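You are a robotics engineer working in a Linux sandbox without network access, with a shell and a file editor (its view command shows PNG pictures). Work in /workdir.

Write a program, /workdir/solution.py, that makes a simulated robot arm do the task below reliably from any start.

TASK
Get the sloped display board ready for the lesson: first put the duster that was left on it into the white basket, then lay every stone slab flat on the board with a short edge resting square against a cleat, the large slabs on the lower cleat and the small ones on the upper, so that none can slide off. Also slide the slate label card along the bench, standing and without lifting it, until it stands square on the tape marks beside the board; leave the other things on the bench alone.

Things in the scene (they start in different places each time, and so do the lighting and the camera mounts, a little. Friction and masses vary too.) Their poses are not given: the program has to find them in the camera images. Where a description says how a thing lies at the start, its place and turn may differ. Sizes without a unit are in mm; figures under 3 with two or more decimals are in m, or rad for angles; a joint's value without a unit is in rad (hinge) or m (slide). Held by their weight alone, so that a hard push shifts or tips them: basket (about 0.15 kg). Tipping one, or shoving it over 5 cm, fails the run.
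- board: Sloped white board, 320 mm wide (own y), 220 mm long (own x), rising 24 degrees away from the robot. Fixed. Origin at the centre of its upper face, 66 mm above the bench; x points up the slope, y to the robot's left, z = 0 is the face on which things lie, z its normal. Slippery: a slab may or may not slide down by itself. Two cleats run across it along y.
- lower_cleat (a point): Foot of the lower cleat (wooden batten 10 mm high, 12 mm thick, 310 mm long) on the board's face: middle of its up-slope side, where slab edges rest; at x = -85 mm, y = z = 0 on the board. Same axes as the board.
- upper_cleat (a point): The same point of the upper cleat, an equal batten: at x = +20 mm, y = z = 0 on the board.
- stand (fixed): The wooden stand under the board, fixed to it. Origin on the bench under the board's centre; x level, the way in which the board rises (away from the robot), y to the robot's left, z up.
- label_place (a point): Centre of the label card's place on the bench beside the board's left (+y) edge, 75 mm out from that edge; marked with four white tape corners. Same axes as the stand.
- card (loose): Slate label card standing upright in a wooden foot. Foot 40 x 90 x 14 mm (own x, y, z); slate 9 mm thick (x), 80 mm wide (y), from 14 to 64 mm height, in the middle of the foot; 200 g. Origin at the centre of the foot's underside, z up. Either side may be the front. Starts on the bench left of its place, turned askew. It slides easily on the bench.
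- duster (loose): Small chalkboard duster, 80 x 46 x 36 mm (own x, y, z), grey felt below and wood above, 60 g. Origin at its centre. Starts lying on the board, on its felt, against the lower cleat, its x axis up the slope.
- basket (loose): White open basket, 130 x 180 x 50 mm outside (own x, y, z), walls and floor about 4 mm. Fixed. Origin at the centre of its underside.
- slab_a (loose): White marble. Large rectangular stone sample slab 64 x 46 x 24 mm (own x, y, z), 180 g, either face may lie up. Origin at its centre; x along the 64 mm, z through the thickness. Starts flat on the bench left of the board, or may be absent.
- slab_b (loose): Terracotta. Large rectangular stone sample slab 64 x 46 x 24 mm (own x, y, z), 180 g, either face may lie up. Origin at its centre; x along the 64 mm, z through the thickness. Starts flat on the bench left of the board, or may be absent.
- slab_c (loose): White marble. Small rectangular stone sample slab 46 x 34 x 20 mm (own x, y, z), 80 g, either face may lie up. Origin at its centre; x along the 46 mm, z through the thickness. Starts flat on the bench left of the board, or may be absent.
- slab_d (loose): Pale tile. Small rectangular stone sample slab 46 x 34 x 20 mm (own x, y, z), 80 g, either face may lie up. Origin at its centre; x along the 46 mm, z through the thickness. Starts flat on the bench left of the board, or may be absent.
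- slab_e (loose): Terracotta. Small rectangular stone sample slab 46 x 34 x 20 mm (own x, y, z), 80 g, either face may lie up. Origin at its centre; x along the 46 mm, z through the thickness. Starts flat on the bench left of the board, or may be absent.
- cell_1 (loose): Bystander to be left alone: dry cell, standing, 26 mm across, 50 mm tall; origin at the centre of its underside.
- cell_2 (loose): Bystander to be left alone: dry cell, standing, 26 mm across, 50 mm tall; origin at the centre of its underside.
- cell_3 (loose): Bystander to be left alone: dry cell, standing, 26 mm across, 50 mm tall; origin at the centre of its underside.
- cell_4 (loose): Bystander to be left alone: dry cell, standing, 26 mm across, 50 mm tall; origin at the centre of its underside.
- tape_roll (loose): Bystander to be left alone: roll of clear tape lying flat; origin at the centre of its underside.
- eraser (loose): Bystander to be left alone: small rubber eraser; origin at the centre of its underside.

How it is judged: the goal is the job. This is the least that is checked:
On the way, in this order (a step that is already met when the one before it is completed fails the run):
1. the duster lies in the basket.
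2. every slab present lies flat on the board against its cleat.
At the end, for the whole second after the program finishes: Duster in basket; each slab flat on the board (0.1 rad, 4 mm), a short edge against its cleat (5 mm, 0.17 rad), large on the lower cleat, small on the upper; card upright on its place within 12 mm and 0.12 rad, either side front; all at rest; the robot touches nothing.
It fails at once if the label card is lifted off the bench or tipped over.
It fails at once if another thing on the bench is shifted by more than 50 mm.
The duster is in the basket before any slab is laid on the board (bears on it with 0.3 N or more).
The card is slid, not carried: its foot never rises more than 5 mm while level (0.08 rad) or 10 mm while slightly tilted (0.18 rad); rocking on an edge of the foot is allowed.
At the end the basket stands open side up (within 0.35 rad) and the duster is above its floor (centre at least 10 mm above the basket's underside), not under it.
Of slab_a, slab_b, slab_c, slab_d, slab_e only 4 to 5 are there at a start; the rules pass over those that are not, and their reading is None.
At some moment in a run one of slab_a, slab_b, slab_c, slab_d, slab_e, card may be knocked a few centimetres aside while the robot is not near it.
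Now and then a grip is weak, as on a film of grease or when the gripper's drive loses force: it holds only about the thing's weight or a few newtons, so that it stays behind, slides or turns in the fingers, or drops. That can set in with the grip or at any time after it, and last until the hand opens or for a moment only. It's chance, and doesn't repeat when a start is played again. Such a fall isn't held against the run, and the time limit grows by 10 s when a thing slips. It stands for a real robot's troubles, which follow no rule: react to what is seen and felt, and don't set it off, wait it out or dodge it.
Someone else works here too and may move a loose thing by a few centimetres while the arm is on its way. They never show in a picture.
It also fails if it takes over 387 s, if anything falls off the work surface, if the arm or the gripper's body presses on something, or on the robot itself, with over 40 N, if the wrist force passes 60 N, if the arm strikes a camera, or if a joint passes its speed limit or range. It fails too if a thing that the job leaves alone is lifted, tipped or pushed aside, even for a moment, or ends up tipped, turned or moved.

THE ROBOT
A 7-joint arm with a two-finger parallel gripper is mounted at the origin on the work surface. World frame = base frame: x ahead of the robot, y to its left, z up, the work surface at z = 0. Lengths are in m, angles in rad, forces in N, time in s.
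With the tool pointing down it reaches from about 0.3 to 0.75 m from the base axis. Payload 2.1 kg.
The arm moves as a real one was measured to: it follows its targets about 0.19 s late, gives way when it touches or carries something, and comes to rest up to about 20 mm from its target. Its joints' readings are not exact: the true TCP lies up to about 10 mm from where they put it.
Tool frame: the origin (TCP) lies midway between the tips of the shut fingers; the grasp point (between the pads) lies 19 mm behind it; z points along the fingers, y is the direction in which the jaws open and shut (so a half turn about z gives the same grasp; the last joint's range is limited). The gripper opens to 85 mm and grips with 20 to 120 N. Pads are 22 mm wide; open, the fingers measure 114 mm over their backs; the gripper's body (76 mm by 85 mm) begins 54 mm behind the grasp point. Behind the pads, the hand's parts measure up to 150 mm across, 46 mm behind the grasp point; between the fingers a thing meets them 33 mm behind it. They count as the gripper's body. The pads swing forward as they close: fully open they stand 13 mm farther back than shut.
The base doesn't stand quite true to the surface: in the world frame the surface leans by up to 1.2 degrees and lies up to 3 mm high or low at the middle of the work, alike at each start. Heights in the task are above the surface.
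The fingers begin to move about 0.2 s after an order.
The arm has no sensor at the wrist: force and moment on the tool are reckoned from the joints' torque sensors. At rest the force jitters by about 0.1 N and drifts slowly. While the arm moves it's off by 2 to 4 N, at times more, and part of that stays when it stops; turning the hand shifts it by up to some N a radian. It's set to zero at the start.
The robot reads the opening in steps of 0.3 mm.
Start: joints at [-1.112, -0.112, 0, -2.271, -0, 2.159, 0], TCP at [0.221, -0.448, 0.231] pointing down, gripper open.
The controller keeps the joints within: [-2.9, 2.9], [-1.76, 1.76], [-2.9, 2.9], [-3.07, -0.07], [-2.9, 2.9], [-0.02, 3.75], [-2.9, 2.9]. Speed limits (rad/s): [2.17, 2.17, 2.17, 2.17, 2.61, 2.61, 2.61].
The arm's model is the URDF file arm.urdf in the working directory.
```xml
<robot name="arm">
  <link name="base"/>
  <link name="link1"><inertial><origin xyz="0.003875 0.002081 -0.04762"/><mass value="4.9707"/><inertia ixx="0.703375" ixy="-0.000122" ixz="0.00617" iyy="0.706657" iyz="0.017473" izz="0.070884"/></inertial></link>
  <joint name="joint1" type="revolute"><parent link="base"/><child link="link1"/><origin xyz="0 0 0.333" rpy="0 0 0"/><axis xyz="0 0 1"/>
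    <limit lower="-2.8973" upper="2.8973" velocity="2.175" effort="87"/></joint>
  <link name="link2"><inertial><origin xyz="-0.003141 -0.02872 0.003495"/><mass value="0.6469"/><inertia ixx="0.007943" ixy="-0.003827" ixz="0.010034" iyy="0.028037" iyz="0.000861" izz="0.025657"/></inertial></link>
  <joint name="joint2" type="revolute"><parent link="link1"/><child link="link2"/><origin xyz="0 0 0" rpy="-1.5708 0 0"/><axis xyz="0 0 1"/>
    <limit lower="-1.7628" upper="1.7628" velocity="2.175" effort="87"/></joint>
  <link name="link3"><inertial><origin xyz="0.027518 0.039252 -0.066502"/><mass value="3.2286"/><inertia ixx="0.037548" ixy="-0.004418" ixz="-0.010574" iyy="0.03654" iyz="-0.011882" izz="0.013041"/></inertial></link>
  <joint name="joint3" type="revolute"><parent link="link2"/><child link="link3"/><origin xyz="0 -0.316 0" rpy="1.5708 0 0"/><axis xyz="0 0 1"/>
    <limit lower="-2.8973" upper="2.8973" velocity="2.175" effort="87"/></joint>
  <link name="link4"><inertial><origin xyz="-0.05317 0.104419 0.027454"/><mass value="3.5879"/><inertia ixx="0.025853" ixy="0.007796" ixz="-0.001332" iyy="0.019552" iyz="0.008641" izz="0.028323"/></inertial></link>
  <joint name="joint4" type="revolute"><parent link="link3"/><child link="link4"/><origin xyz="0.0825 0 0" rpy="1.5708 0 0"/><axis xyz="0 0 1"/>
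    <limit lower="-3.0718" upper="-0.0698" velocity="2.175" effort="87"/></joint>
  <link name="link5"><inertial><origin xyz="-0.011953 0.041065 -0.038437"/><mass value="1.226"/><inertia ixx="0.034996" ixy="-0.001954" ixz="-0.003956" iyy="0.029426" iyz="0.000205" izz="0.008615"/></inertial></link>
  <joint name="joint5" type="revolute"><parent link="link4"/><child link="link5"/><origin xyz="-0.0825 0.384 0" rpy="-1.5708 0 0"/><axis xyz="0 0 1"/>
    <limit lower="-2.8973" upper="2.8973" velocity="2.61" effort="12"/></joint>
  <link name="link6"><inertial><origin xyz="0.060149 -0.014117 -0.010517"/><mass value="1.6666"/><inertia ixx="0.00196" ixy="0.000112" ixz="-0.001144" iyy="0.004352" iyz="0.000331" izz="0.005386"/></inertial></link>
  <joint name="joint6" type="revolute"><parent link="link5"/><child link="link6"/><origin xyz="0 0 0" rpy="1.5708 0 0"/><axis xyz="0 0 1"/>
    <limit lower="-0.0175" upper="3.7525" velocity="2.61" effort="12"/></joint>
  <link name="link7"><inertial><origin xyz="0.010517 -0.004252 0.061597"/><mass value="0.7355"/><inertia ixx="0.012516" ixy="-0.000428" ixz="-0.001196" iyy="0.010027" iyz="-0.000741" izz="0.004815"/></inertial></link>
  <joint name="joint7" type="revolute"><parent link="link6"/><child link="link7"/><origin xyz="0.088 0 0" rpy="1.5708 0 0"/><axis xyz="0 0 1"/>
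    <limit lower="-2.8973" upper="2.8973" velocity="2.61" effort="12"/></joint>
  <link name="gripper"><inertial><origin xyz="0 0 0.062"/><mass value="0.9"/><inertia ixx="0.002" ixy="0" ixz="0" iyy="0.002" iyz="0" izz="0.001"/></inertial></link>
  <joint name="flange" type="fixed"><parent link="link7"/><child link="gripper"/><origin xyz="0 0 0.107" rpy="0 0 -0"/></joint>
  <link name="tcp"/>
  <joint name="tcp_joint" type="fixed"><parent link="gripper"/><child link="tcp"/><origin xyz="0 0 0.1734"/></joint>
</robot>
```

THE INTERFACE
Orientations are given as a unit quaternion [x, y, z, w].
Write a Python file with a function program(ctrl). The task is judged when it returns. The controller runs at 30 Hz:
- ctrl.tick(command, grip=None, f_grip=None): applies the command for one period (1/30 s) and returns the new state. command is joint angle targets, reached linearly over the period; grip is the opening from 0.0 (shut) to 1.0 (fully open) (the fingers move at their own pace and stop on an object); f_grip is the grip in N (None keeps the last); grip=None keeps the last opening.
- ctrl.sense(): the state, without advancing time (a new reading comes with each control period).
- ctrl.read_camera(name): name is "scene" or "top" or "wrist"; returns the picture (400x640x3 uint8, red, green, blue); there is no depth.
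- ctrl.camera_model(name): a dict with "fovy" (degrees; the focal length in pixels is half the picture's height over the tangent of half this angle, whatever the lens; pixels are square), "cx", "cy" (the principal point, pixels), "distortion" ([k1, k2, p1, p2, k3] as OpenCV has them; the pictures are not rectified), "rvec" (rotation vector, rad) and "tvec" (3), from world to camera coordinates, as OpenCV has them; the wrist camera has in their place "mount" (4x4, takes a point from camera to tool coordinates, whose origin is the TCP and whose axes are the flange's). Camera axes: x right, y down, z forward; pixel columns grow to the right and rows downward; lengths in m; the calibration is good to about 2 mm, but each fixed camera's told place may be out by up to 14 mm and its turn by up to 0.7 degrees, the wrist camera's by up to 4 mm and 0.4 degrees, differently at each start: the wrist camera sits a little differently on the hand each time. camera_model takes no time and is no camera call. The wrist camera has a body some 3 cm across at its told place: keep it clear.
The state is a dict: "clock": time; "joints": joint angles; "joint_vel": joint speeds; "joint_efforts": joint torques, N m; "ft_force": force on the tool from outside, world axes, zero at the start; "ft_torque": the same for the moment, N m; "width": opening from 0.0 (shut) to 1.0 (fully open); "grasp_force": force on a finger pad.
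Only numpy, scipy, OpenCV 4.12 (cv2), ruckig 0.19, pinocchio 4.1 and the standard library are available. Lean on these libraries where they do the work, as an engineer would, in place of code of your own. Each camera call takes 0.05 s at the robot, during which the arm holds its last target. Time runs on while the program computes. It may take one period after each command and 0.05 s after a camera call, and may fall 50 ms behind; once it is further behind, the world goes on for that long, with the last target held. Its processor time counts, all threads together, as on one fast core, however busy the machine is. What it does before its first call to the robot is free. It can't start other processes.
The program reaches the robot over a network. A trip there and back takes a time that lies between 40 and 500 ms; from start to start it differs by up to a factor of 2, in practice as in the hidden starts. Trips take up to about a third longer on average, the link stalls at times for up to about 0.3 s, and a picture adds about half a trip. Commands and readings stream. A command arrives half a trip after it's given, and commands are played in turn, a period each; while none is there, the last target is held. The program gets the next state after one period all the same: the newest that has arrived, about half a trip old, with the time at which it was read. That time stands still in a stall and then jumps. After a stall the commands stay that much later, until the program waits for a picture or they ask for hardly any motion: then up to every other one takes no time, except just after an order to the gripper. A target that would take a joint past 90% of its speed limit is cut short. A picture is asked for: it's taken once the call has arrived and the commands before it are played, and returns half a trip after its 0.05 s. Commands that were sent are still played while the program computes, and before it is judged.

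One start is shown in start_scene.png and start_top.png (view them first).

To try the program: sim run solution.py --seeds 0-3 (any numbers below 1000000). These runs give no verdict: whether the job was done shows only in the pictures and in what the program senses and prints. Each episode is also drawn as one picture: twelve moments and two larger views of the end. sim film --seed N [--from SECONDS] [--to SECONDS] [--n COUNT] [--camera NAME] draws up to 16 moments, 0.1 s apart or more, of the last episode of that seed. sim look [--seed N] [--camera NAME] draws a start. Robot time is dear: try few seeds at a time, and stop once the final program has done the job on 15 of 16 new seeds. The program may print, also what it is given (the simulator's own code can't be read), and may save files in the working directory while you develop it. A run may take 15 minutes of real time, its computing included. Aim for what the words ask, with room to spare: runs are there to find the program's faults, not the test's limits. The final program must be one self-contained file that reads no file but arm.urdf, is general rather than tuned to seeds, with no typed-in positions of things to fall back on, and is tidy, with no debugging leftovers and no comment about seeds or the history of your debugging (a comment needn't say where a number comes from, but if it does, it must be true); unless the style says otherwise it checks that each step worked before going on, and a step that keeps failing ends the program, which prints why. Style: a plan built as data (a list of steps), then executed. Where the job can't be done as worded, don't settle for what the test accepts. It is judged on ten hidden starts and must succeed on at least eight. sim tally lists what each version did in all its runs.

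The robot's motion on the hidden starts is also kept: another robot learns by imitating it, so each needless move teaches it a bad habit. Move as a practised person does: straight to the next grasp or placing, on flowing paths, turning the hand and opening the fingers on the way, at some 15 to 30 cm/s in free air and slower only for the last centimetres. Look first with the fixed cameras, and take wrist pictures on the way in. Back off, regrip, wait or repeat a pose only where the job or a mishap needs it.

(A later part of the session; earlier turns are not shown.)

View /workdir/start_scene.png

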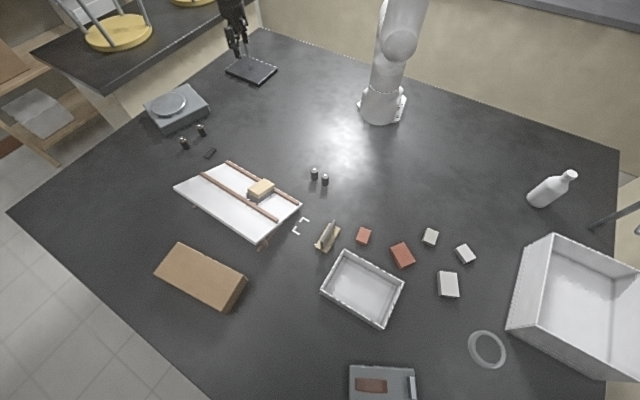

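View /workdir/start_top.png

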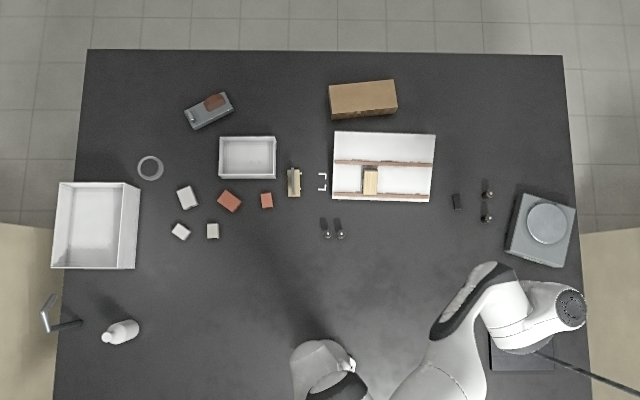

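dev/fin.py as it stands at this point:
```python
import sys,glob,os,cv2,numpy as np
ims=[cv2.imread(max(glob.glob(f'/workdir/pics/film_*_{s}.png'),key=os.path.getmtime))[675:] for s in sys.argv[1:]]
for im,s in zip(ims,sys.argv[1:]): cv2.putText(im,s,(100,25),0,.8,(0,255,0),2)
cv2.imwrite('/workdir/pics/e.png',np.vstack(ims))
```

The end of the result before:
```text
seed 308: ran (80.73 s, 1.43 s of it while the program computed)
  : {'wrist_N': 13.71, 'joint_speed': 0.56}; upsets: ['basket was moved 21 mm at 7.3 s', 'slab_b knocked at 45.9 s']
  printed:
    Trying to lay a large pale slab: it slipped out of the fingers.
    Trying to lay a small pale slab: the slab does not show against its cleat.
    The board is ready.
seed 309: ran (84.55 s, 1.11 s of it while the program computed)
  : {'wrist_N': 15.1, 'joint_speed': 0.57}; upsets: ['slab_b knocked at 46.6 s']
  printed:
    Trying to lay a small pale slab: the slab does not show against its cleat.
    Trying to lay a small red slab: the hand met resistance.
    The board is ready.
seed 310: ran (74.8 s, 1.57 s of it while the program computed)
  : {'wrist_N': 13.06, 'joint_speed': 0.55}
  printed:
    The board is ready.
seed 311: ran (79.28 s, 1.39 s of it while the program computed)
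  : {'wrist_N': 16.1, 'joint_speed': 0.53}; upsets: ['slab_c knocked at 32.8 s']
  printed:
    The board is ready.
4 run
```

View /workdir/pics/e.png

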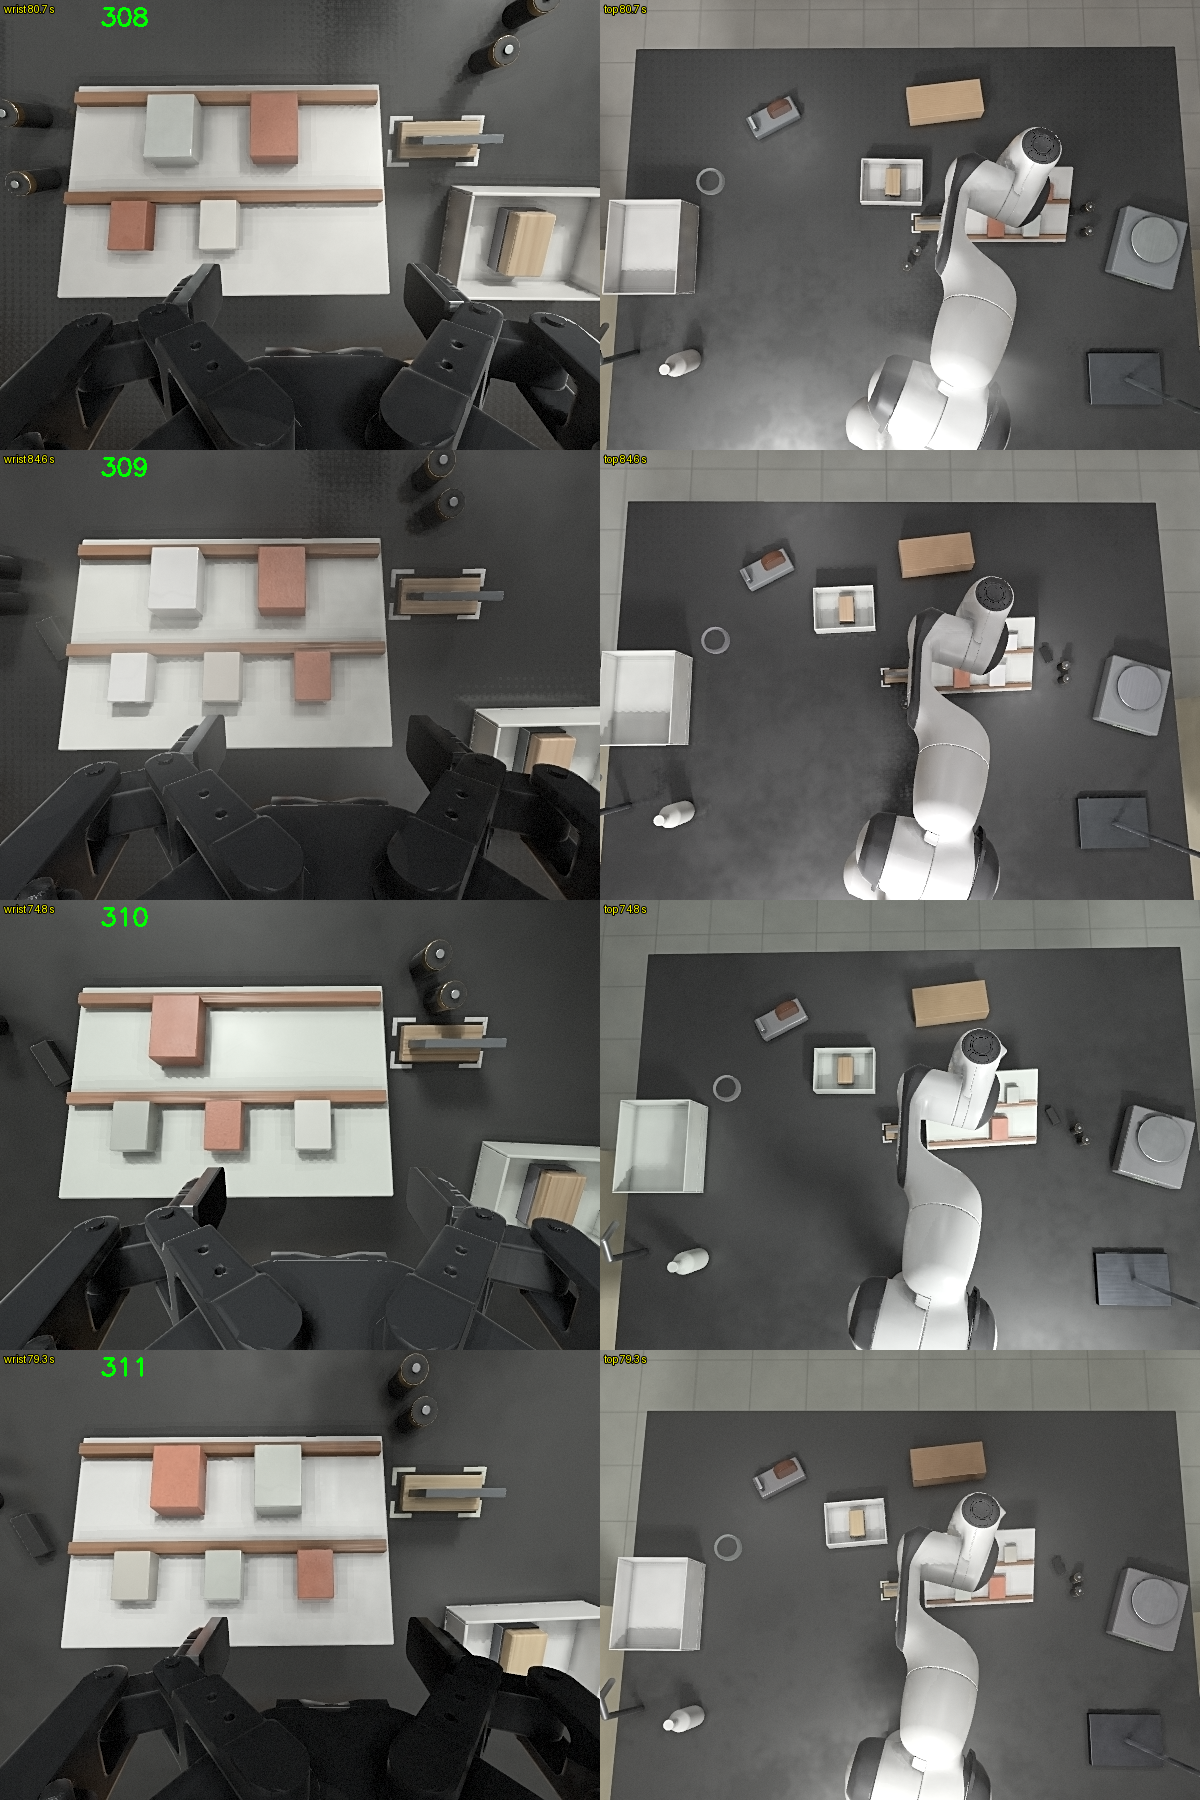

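```bash
cd /workdir; sim run solution.py --seeds 312-315 2>&1 | sed 's/peaks (forces.*limit)//' | grep -v drawn; python3 dev/fin.py 312 313 314 315; sim tally | tail -14; md5sum solution.py
```

View /workdir/pics/e.png

```text
seed 312: ran (75.69 s, 1.05 s of it while the program computed)
  : {'wrist_N': 13.97, 'joint_speed': 0.49}; upsets: ['basket was moved 31 mm at 7.5 s', 'slab_c knocked at 23.0 s']
  printed:
    The basket stood on the tape marks; slid it 43 mm aside.
    The card is 10 mm off its marks, to keep clear of a thing that stands there.
    The board is ready.
seed 313: ran (82.7 s, 1.02 s of it while the program computed)
  : {'wrist_N': 15.22, 'joint_speed': 0.5}; upsets: ['basket was moved 16 mm at 8.5 s', 'card knocked at 49.4 s']
  printed:
    The board is ready.
seed 314: ran (86.93 s, 1.83 s of it while the program computed)
  : {'wrist_N': 15.18, 'joint_speed': 0.57}; upsets: ['basket was moved 18 mm at 8.0 s', 'slab_d knocked at 36.3 s']
  printed:
    The board is ready.
seed 315: ran (66.82 s, 1.17 s of it while the program computed)
  : {'wrist_N': 14.84, 'joint_speed': 0.57}; upsets: ['slab_d knocked at 56.1 s']
  printed:
    The board is ready.
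4 run
versions 1-35: 97 runs
version 36, dev/tmp_40.py: 1 runs, on seeds 40; peak wrist force 15 N, highest fall 2 mm, largest shift of a thing to be left alone 0 mm
version 37, dev/tmp_21.py: 1 runs, on seeds 21; peak wrist force 19 N, highest fall 52 mm, largest shift of a thing to be left alone 0 mm
version 38, dev/tmp_17.py: 1 runs, on seeds 17; peak wrist force 11 N, highest fall 50 mm, largest shift of a thing to be left alone 0 mm
version 39, dev/tmp_49.py: 1 runs, on seeds 49; peak wrist force 13 N, highest fall 0 mm, largest shift of a thing to be left alone 1 mm
version 40, dev/tmp_33.py: 1 runs, on seeds 33; peak wrist force 16 N, highest fall 0 mm, largest shift of a thing to be left alone 0 mm
version 41, dev/tmp_56.py: 1 runs, on seeds 56; peak wrist force 15 N, highest fall 0 mm, largest shift of a thing to be left alone 0 mm
version 42, solution.py: 4 runs, on seeds 100-103; peak wrist force 20 N, highest fall 2 mm, largest shift of a thing to be left alone 8 mm
version 43, dev/tmp_103.py: 1 runs, on seeds 103; peak wrist force 16 N, highest fall 1 mm, largest shift of a thing to be left alone 7 mm
version 44, dev/tmp_102.py: 1 runs, on seeds 102; peak wrist force 20 N, highest fall 0 mm, largest shift of a thing to be left alone 0 mm
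version 45, solution.py: 8 runs, on seeds 200-207; peak wrist force 18 N, highest fall 2 mm, largest shift of a thing to be left alone 15 mm
version 46, dev/tmp_207.py: 1 runs, on seeds 207; peak wrist force 14 N, highest fall 0 mm, largest shift of a thing to be left alone 0 mm
version 47, solution.py as it stands: 17 runs, on seeds 207,300-315; peak wrist force 18 N, highest fall 1 mm, largest shift of a thing to be left alone 0 mm
84b360dd99f39a26ae568b3aef2eacaf  solution.py
```

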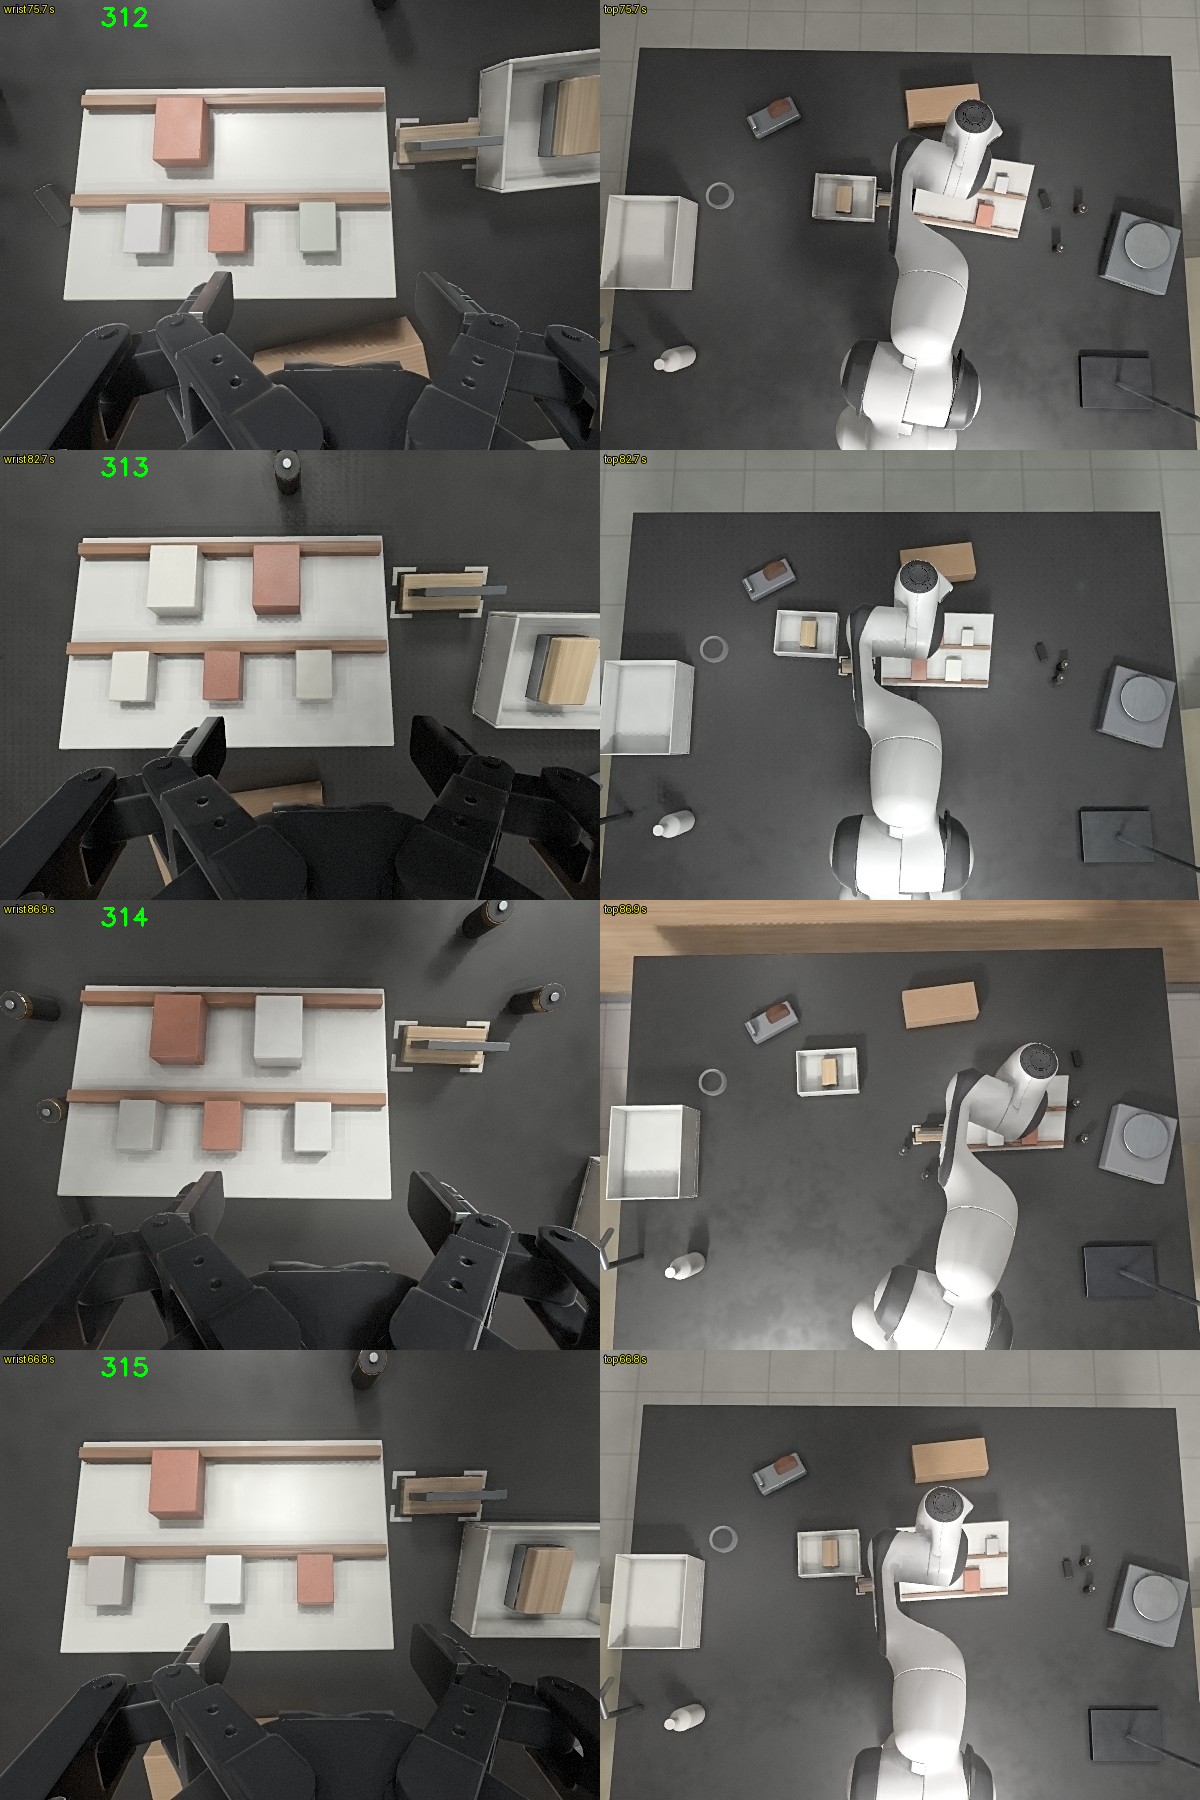

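```bash
cd /workdir; cat dev/c1.py - > dev/c3.py <<'E'
L=load(103); n=len(L['pics'])
for i,p in enumerate(L['pics']):
    T={k:pose for k,c,pose in p['things']}
    if p['marks'] is None: continue
    P=T['board']@p['marks']; print(i,'%.1f'%p['state']['clock'],[planar(inv(P)@c)[:2]*1e3 for c in p['cells']],planar(inv(P)@T['card'])*[1e3,1e3,57])
print(n)
E
python3 dev/c3.py; python3 dev/show.py 103 "[0,-3+len(L['pics']),-2+len(L['pics']),-1+len(L['pics'])]" | cut -c1-250; sim film --seed 103 --from 73 --to 82 --n 16 --camera wrist
```

View /workdir/pics/v0.png

```text
1 3.2 [array([-32.4,  -1.5]), array([-123.4,   -7.1])] [ 14.9 145.  -49.3]
2 9.0 [array([-31.5,  -0.8]), array([-122.6,   -5.9])] [ 16.4 145.2 -49.6]
3 11.4 [array([-31.5,  -0.8]), array([-122.6,   -5.9])] [ 16.4 145.2 -49.6]
4 13.9 [array([-31.6,  -0.9]), array([-122.7,   -5.9])] [ 16.2 145.2 -49.6]
5 20.1 [array([-31. ,  -0.4]), array([-122.2,   -5.3])] [ 17.  145.6 -49.7]
6 22.7 [array([-31.3,  -1.1]), array([-122.4,   -5.7])] [ 17.3 144.7 -49.9]
7 26.6 [array([-31.2,  -0.4]), array([-122.3,   -5.3])] [ 16.8 145.7 -49.7]
8 32.1 [array([-31.2,  -0.6]), array([-122.3,   -5.5])] [ 16.8 145.4 -49.7]
9 34.8 [array([-31.2,  -0.2]), array([-122.3,   -5. ])] [ 16.9 145.7 -49.7]
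10 38.3 [array([-31.1,  -0.4]), array([-122.3,   -5.3])] [ 16.8 145.6 -49.7]
11 44.1 [array([-31.1,  -0.4]), array([-122.3,   -5.4])] [ 16.8 145.5 -49.7]
12 46.7 [array([-29.5,  -0.4]), array([-120.6,   -5.2])] [ 18.6 145.6 -49.8]
13 50.9 [array([-31.2,  -0.4]), array([-122.4,   -5.3])] [ 16.7 145.7 -49.7]
14 56.6 [array([-31.4,  -0.4]), array([-122.6,   -5.4])] [ 16.5 145.8 -49.7]
15 59.2 [array([-31.2,  -0.1]), array([-122.4,   -5. ])] [ 16.7 146.  -49.7]
16 63.4 [array([-31.5,  -0.4]), array([-122.7,   -5.4])] [ 16.4 145.8 -49.6]
17 69.4 [array([-31.5,  -0.6]), array([-122.7,   -5.6])] [ 16.4 145.5 -49.6]
18 72.1 [array([-31.2,   0. ]), array([-122.4,   -5. ])] [ 16.6 146.1 -49.6]
19 74.8 [array([-31.5,  -0.4]), array([-122.7,   -5.4])] [ 16.3 145.7 -49.6]
20 79.2 [array([-31.5,  -0.4]), array([-122.7,   -5.4])] [ 16.2 148.5 -49.7]
21 83.3 [array([-31.1,   0.4]), array([-120.7,   -8. ])] [14.  10.5 -3.4]
22
0 0.3 err [-0.  0. -0.]  board:0.91[-2.4 -1.3 -0. ]p-0.00 basket:0.98[ 0.4  2.5 -0. ]p0.00 duster:0.83[-3.6  4.7  0. ]p0.00 duster:0.69[ 3.2  3.5 -0. ]p0.00 duster:0.68[-3.   3.7  0. ]p0.00 duster:0.64[1.7 2.3 0. ]p0.00 large:0.91[-0.2 -1.   0. ]p-0.
19 74.8 err [-1.   2.  -2.8]  card:0.91[ 0.6  1.6 -2.3]p0.00 card:0.91[ 1.9 -0.1 -2.2]p0.00
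20 79.2 err [-2.6 -2.1  0. ]  card:0.80[ 0.5  1.6 -0.1]p-0.00 marks:0.94[ 0.4 -0.4 -0.2]p0.00
21 83.3 err [ 1.  -0.7 -0.4]  board:0.91[-0.9 -0.9 -0.7]p-0.00 large:0.95[ 0.3 -0.1  0.1]p0.00 large:0.97[ 0.  -0.2 -0.2]p-0.00 small:0.99[-1.4  0.4 -0.1]p0.00 small:0.92[ 0.1 -0.4  0.1]p0.00 small:0.88[-0.4  0.3  0.2]p-0.00 small:0.86[0.6 0.5 0.2]p-
calib [ 4.4  0.4  3.5 -4.8 20.9 -2.8 17.6 -1.1  0.6 -1.2  1.2 -0.2  1.5 13.2 -1.7 -1.   0.6  5.3 -2.1 -1.   6.1 13.6]
picture: /workdir/pics/part_2_103.png
```

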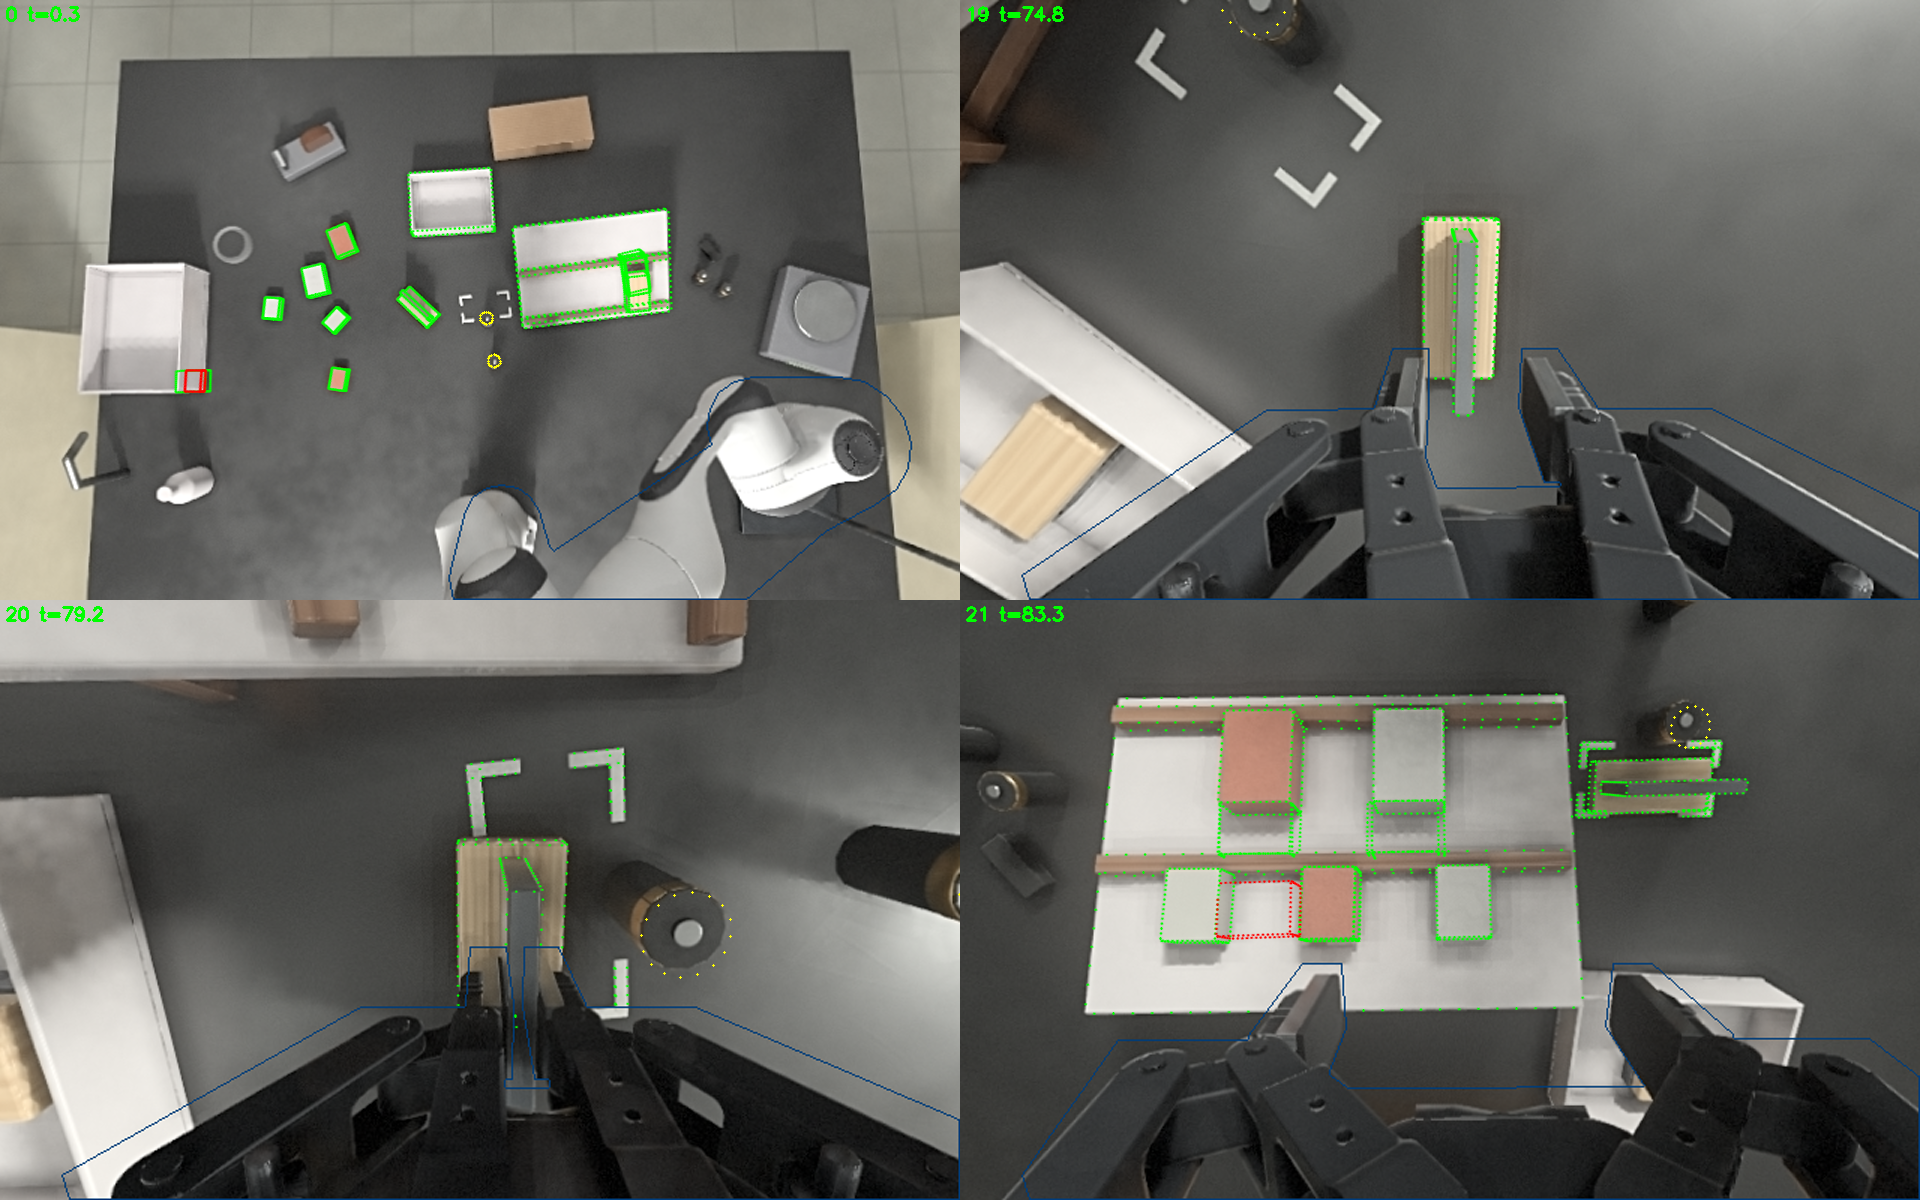

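```bash
cd /workdir; sim film --seed 103 --from 79.6 --to 82.0 --n 16 --camera wrist; sim tally --help | head; sim film --help | head -20
```

```bash
cd /workdir; ls -t pics/part_* | head -2; cp $(ls -t pics/part_* | head -1) pics/a.png
```

View /workdir/pics/a.png

```text
picture: /workdir/pics/part_3_103.png
usage: sim tally [-h] [program]

positional arguments:
  program

options:
  -h, --help  show this help message and exit
usage: sim film [-h] [--seed SEED] [--from START] [--to STOP] [--n N]
                [--camera CAMERA]

options:
  -h, --help       show this help message and exit
  --seed SEED
  --from START
  --to STOP
  --n N
  --camera CAMERA
```

```text
pics/part_3_103.png
pics/part_2_103.png
```

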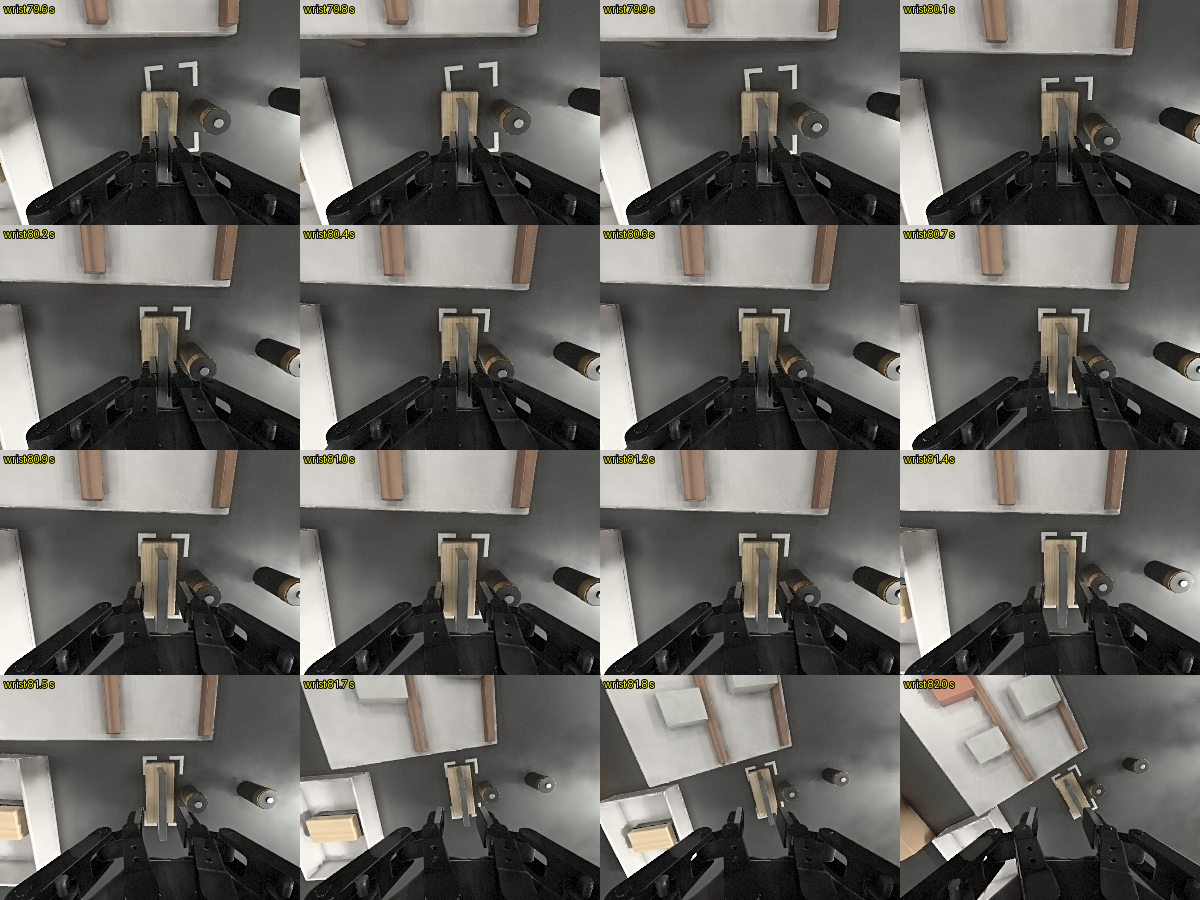

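```bash
cd /workdir; for s in 200 201 202 203 204 205 206 101; do sim film --seed $s --n 4 --camera scene; done; python3 -c "
import cv2,glob,os
f=max(glob.glob('pics/part_*_200.png'),key=os.path.getmtime); print(cv2.imread(f).shape)"
```

```text
picture: /workdir/pics/part_4_200.png
picture: /workdir/pics/part_5_201.png
picture: /workdir/pics/part_6_202.png
picture: /workdir/pics/part_7_203.png
picture: /workdir/pics/part_8_204.png
picture: /workdir/pics/part_9_205.png
picture: /workdir/pics/part_10_206.png
picture: /workdir/pics/part_11_101.png
(900, 1200, 3)
```

```bash
cd /workdir; python3 - <<'E'
import cv2,glob,os,numpy as np
out=[]
for s in (200,201,202,203,204,205,206,101):
    im=cv2.imread(max(glob.glob(f'pics/part_*_{s}.png'),key=os.path.getmtime)); a,b=im[:450,:600],im[450:,600:]
    g=lambda x:np.clip(cv2.cvtColor(x,6).astype(float)*1.7,0,255).astype(np.uint8)
    d=np.dstack([g(b),g(b),g(a)])[90:420,90:560]; d=cv2.resize(d,None,fx=1.35,fy=1.35); cv2.putText(d,str(s),(5,25),0,.8,(0,255,0),2); out.append(d)
out.append(out[0]*0)
cv2.imwrite('pics/e.png',np.vstack([np.hstack(out[i:i+3]) for i in (0,3,6)]))
E
```

View /workdir/pics/e.png

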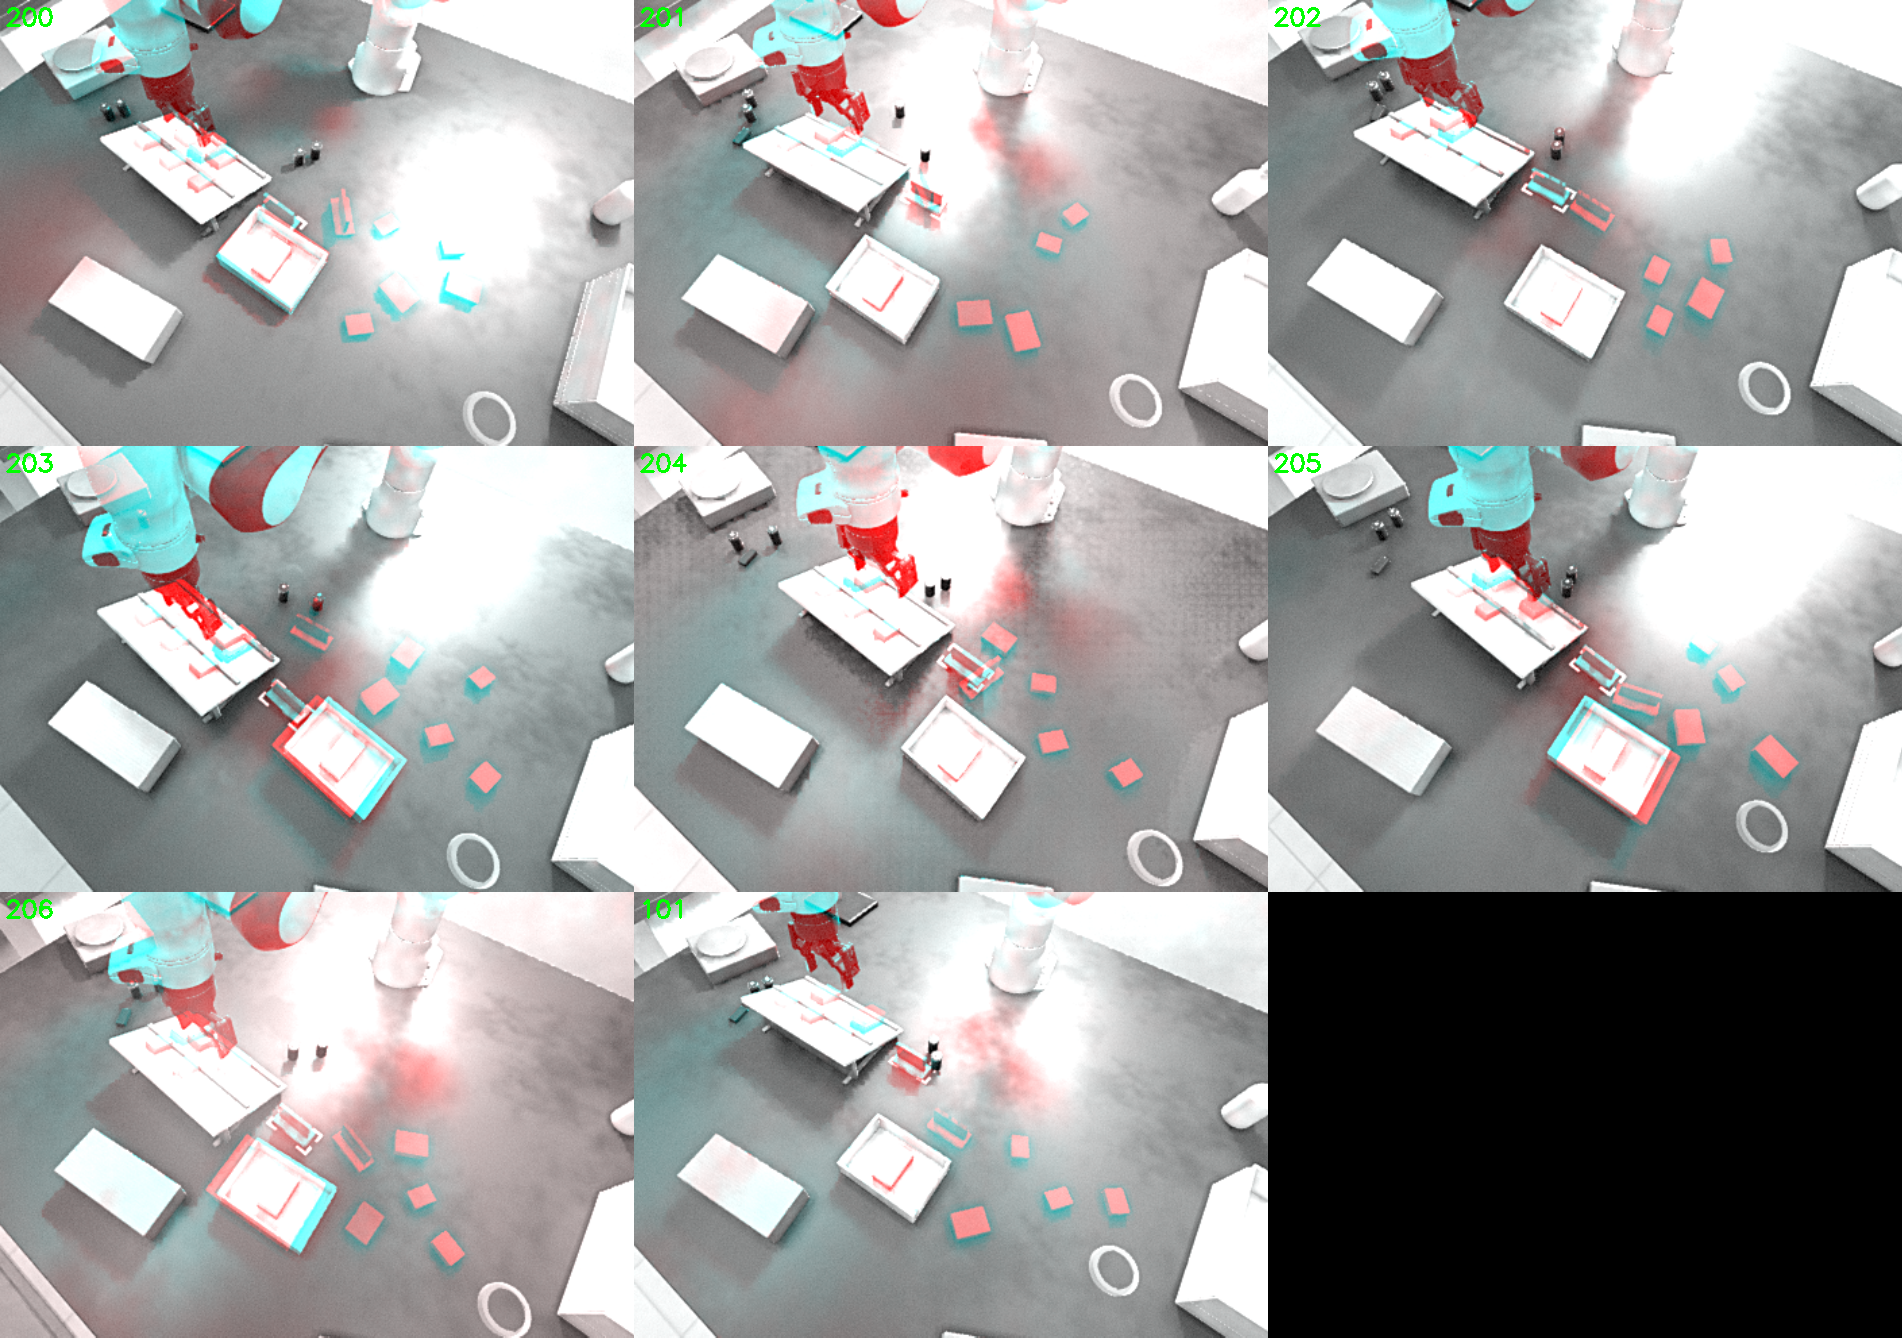

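```bash
cd /workdir; sim film --seed 203 --from 13 --to 15 --n 4 --camera top; sim film --seed 203 --from 72 --to 80 --n 16 --camera wrist; sim film --seed 200 --from 71 --to 79 --n 16 --camera wrist; python3 - <<'E'
import cv2,glob,os,numpy as np
f=sorted(glob.glob('pics/part_*_203.png'),key=os.path.getmtime)[-2:]; a=cv2.imread(f[0])
c=[cv2.resize(a[y+150:y+330,x+200:x+400],None,fx=3,fy=3,interpolation=cv2.INTER_CUBIC) for y,x in ((0,0),(450,600))]
cv2.imwrite('pics/a.png',np.vstack([np.clip(np.hstack(c)*1.5,0,255).astype(np.uint8),cv2.imread(f[1])]))
cv2.imwrite('pics/b.png',cv2.imread(max(glob.glob('pics/part_*_200.png'),key=os.path.getmtime)))
E
```

View /workdir/pics/a.png

View /workdir/pics/b.png

```text
picture: /workdir/pics/part_12_203.png
picture: /workdir/pics/part_13_203.png
picture: /workdir/pics/part_14_200.png
```

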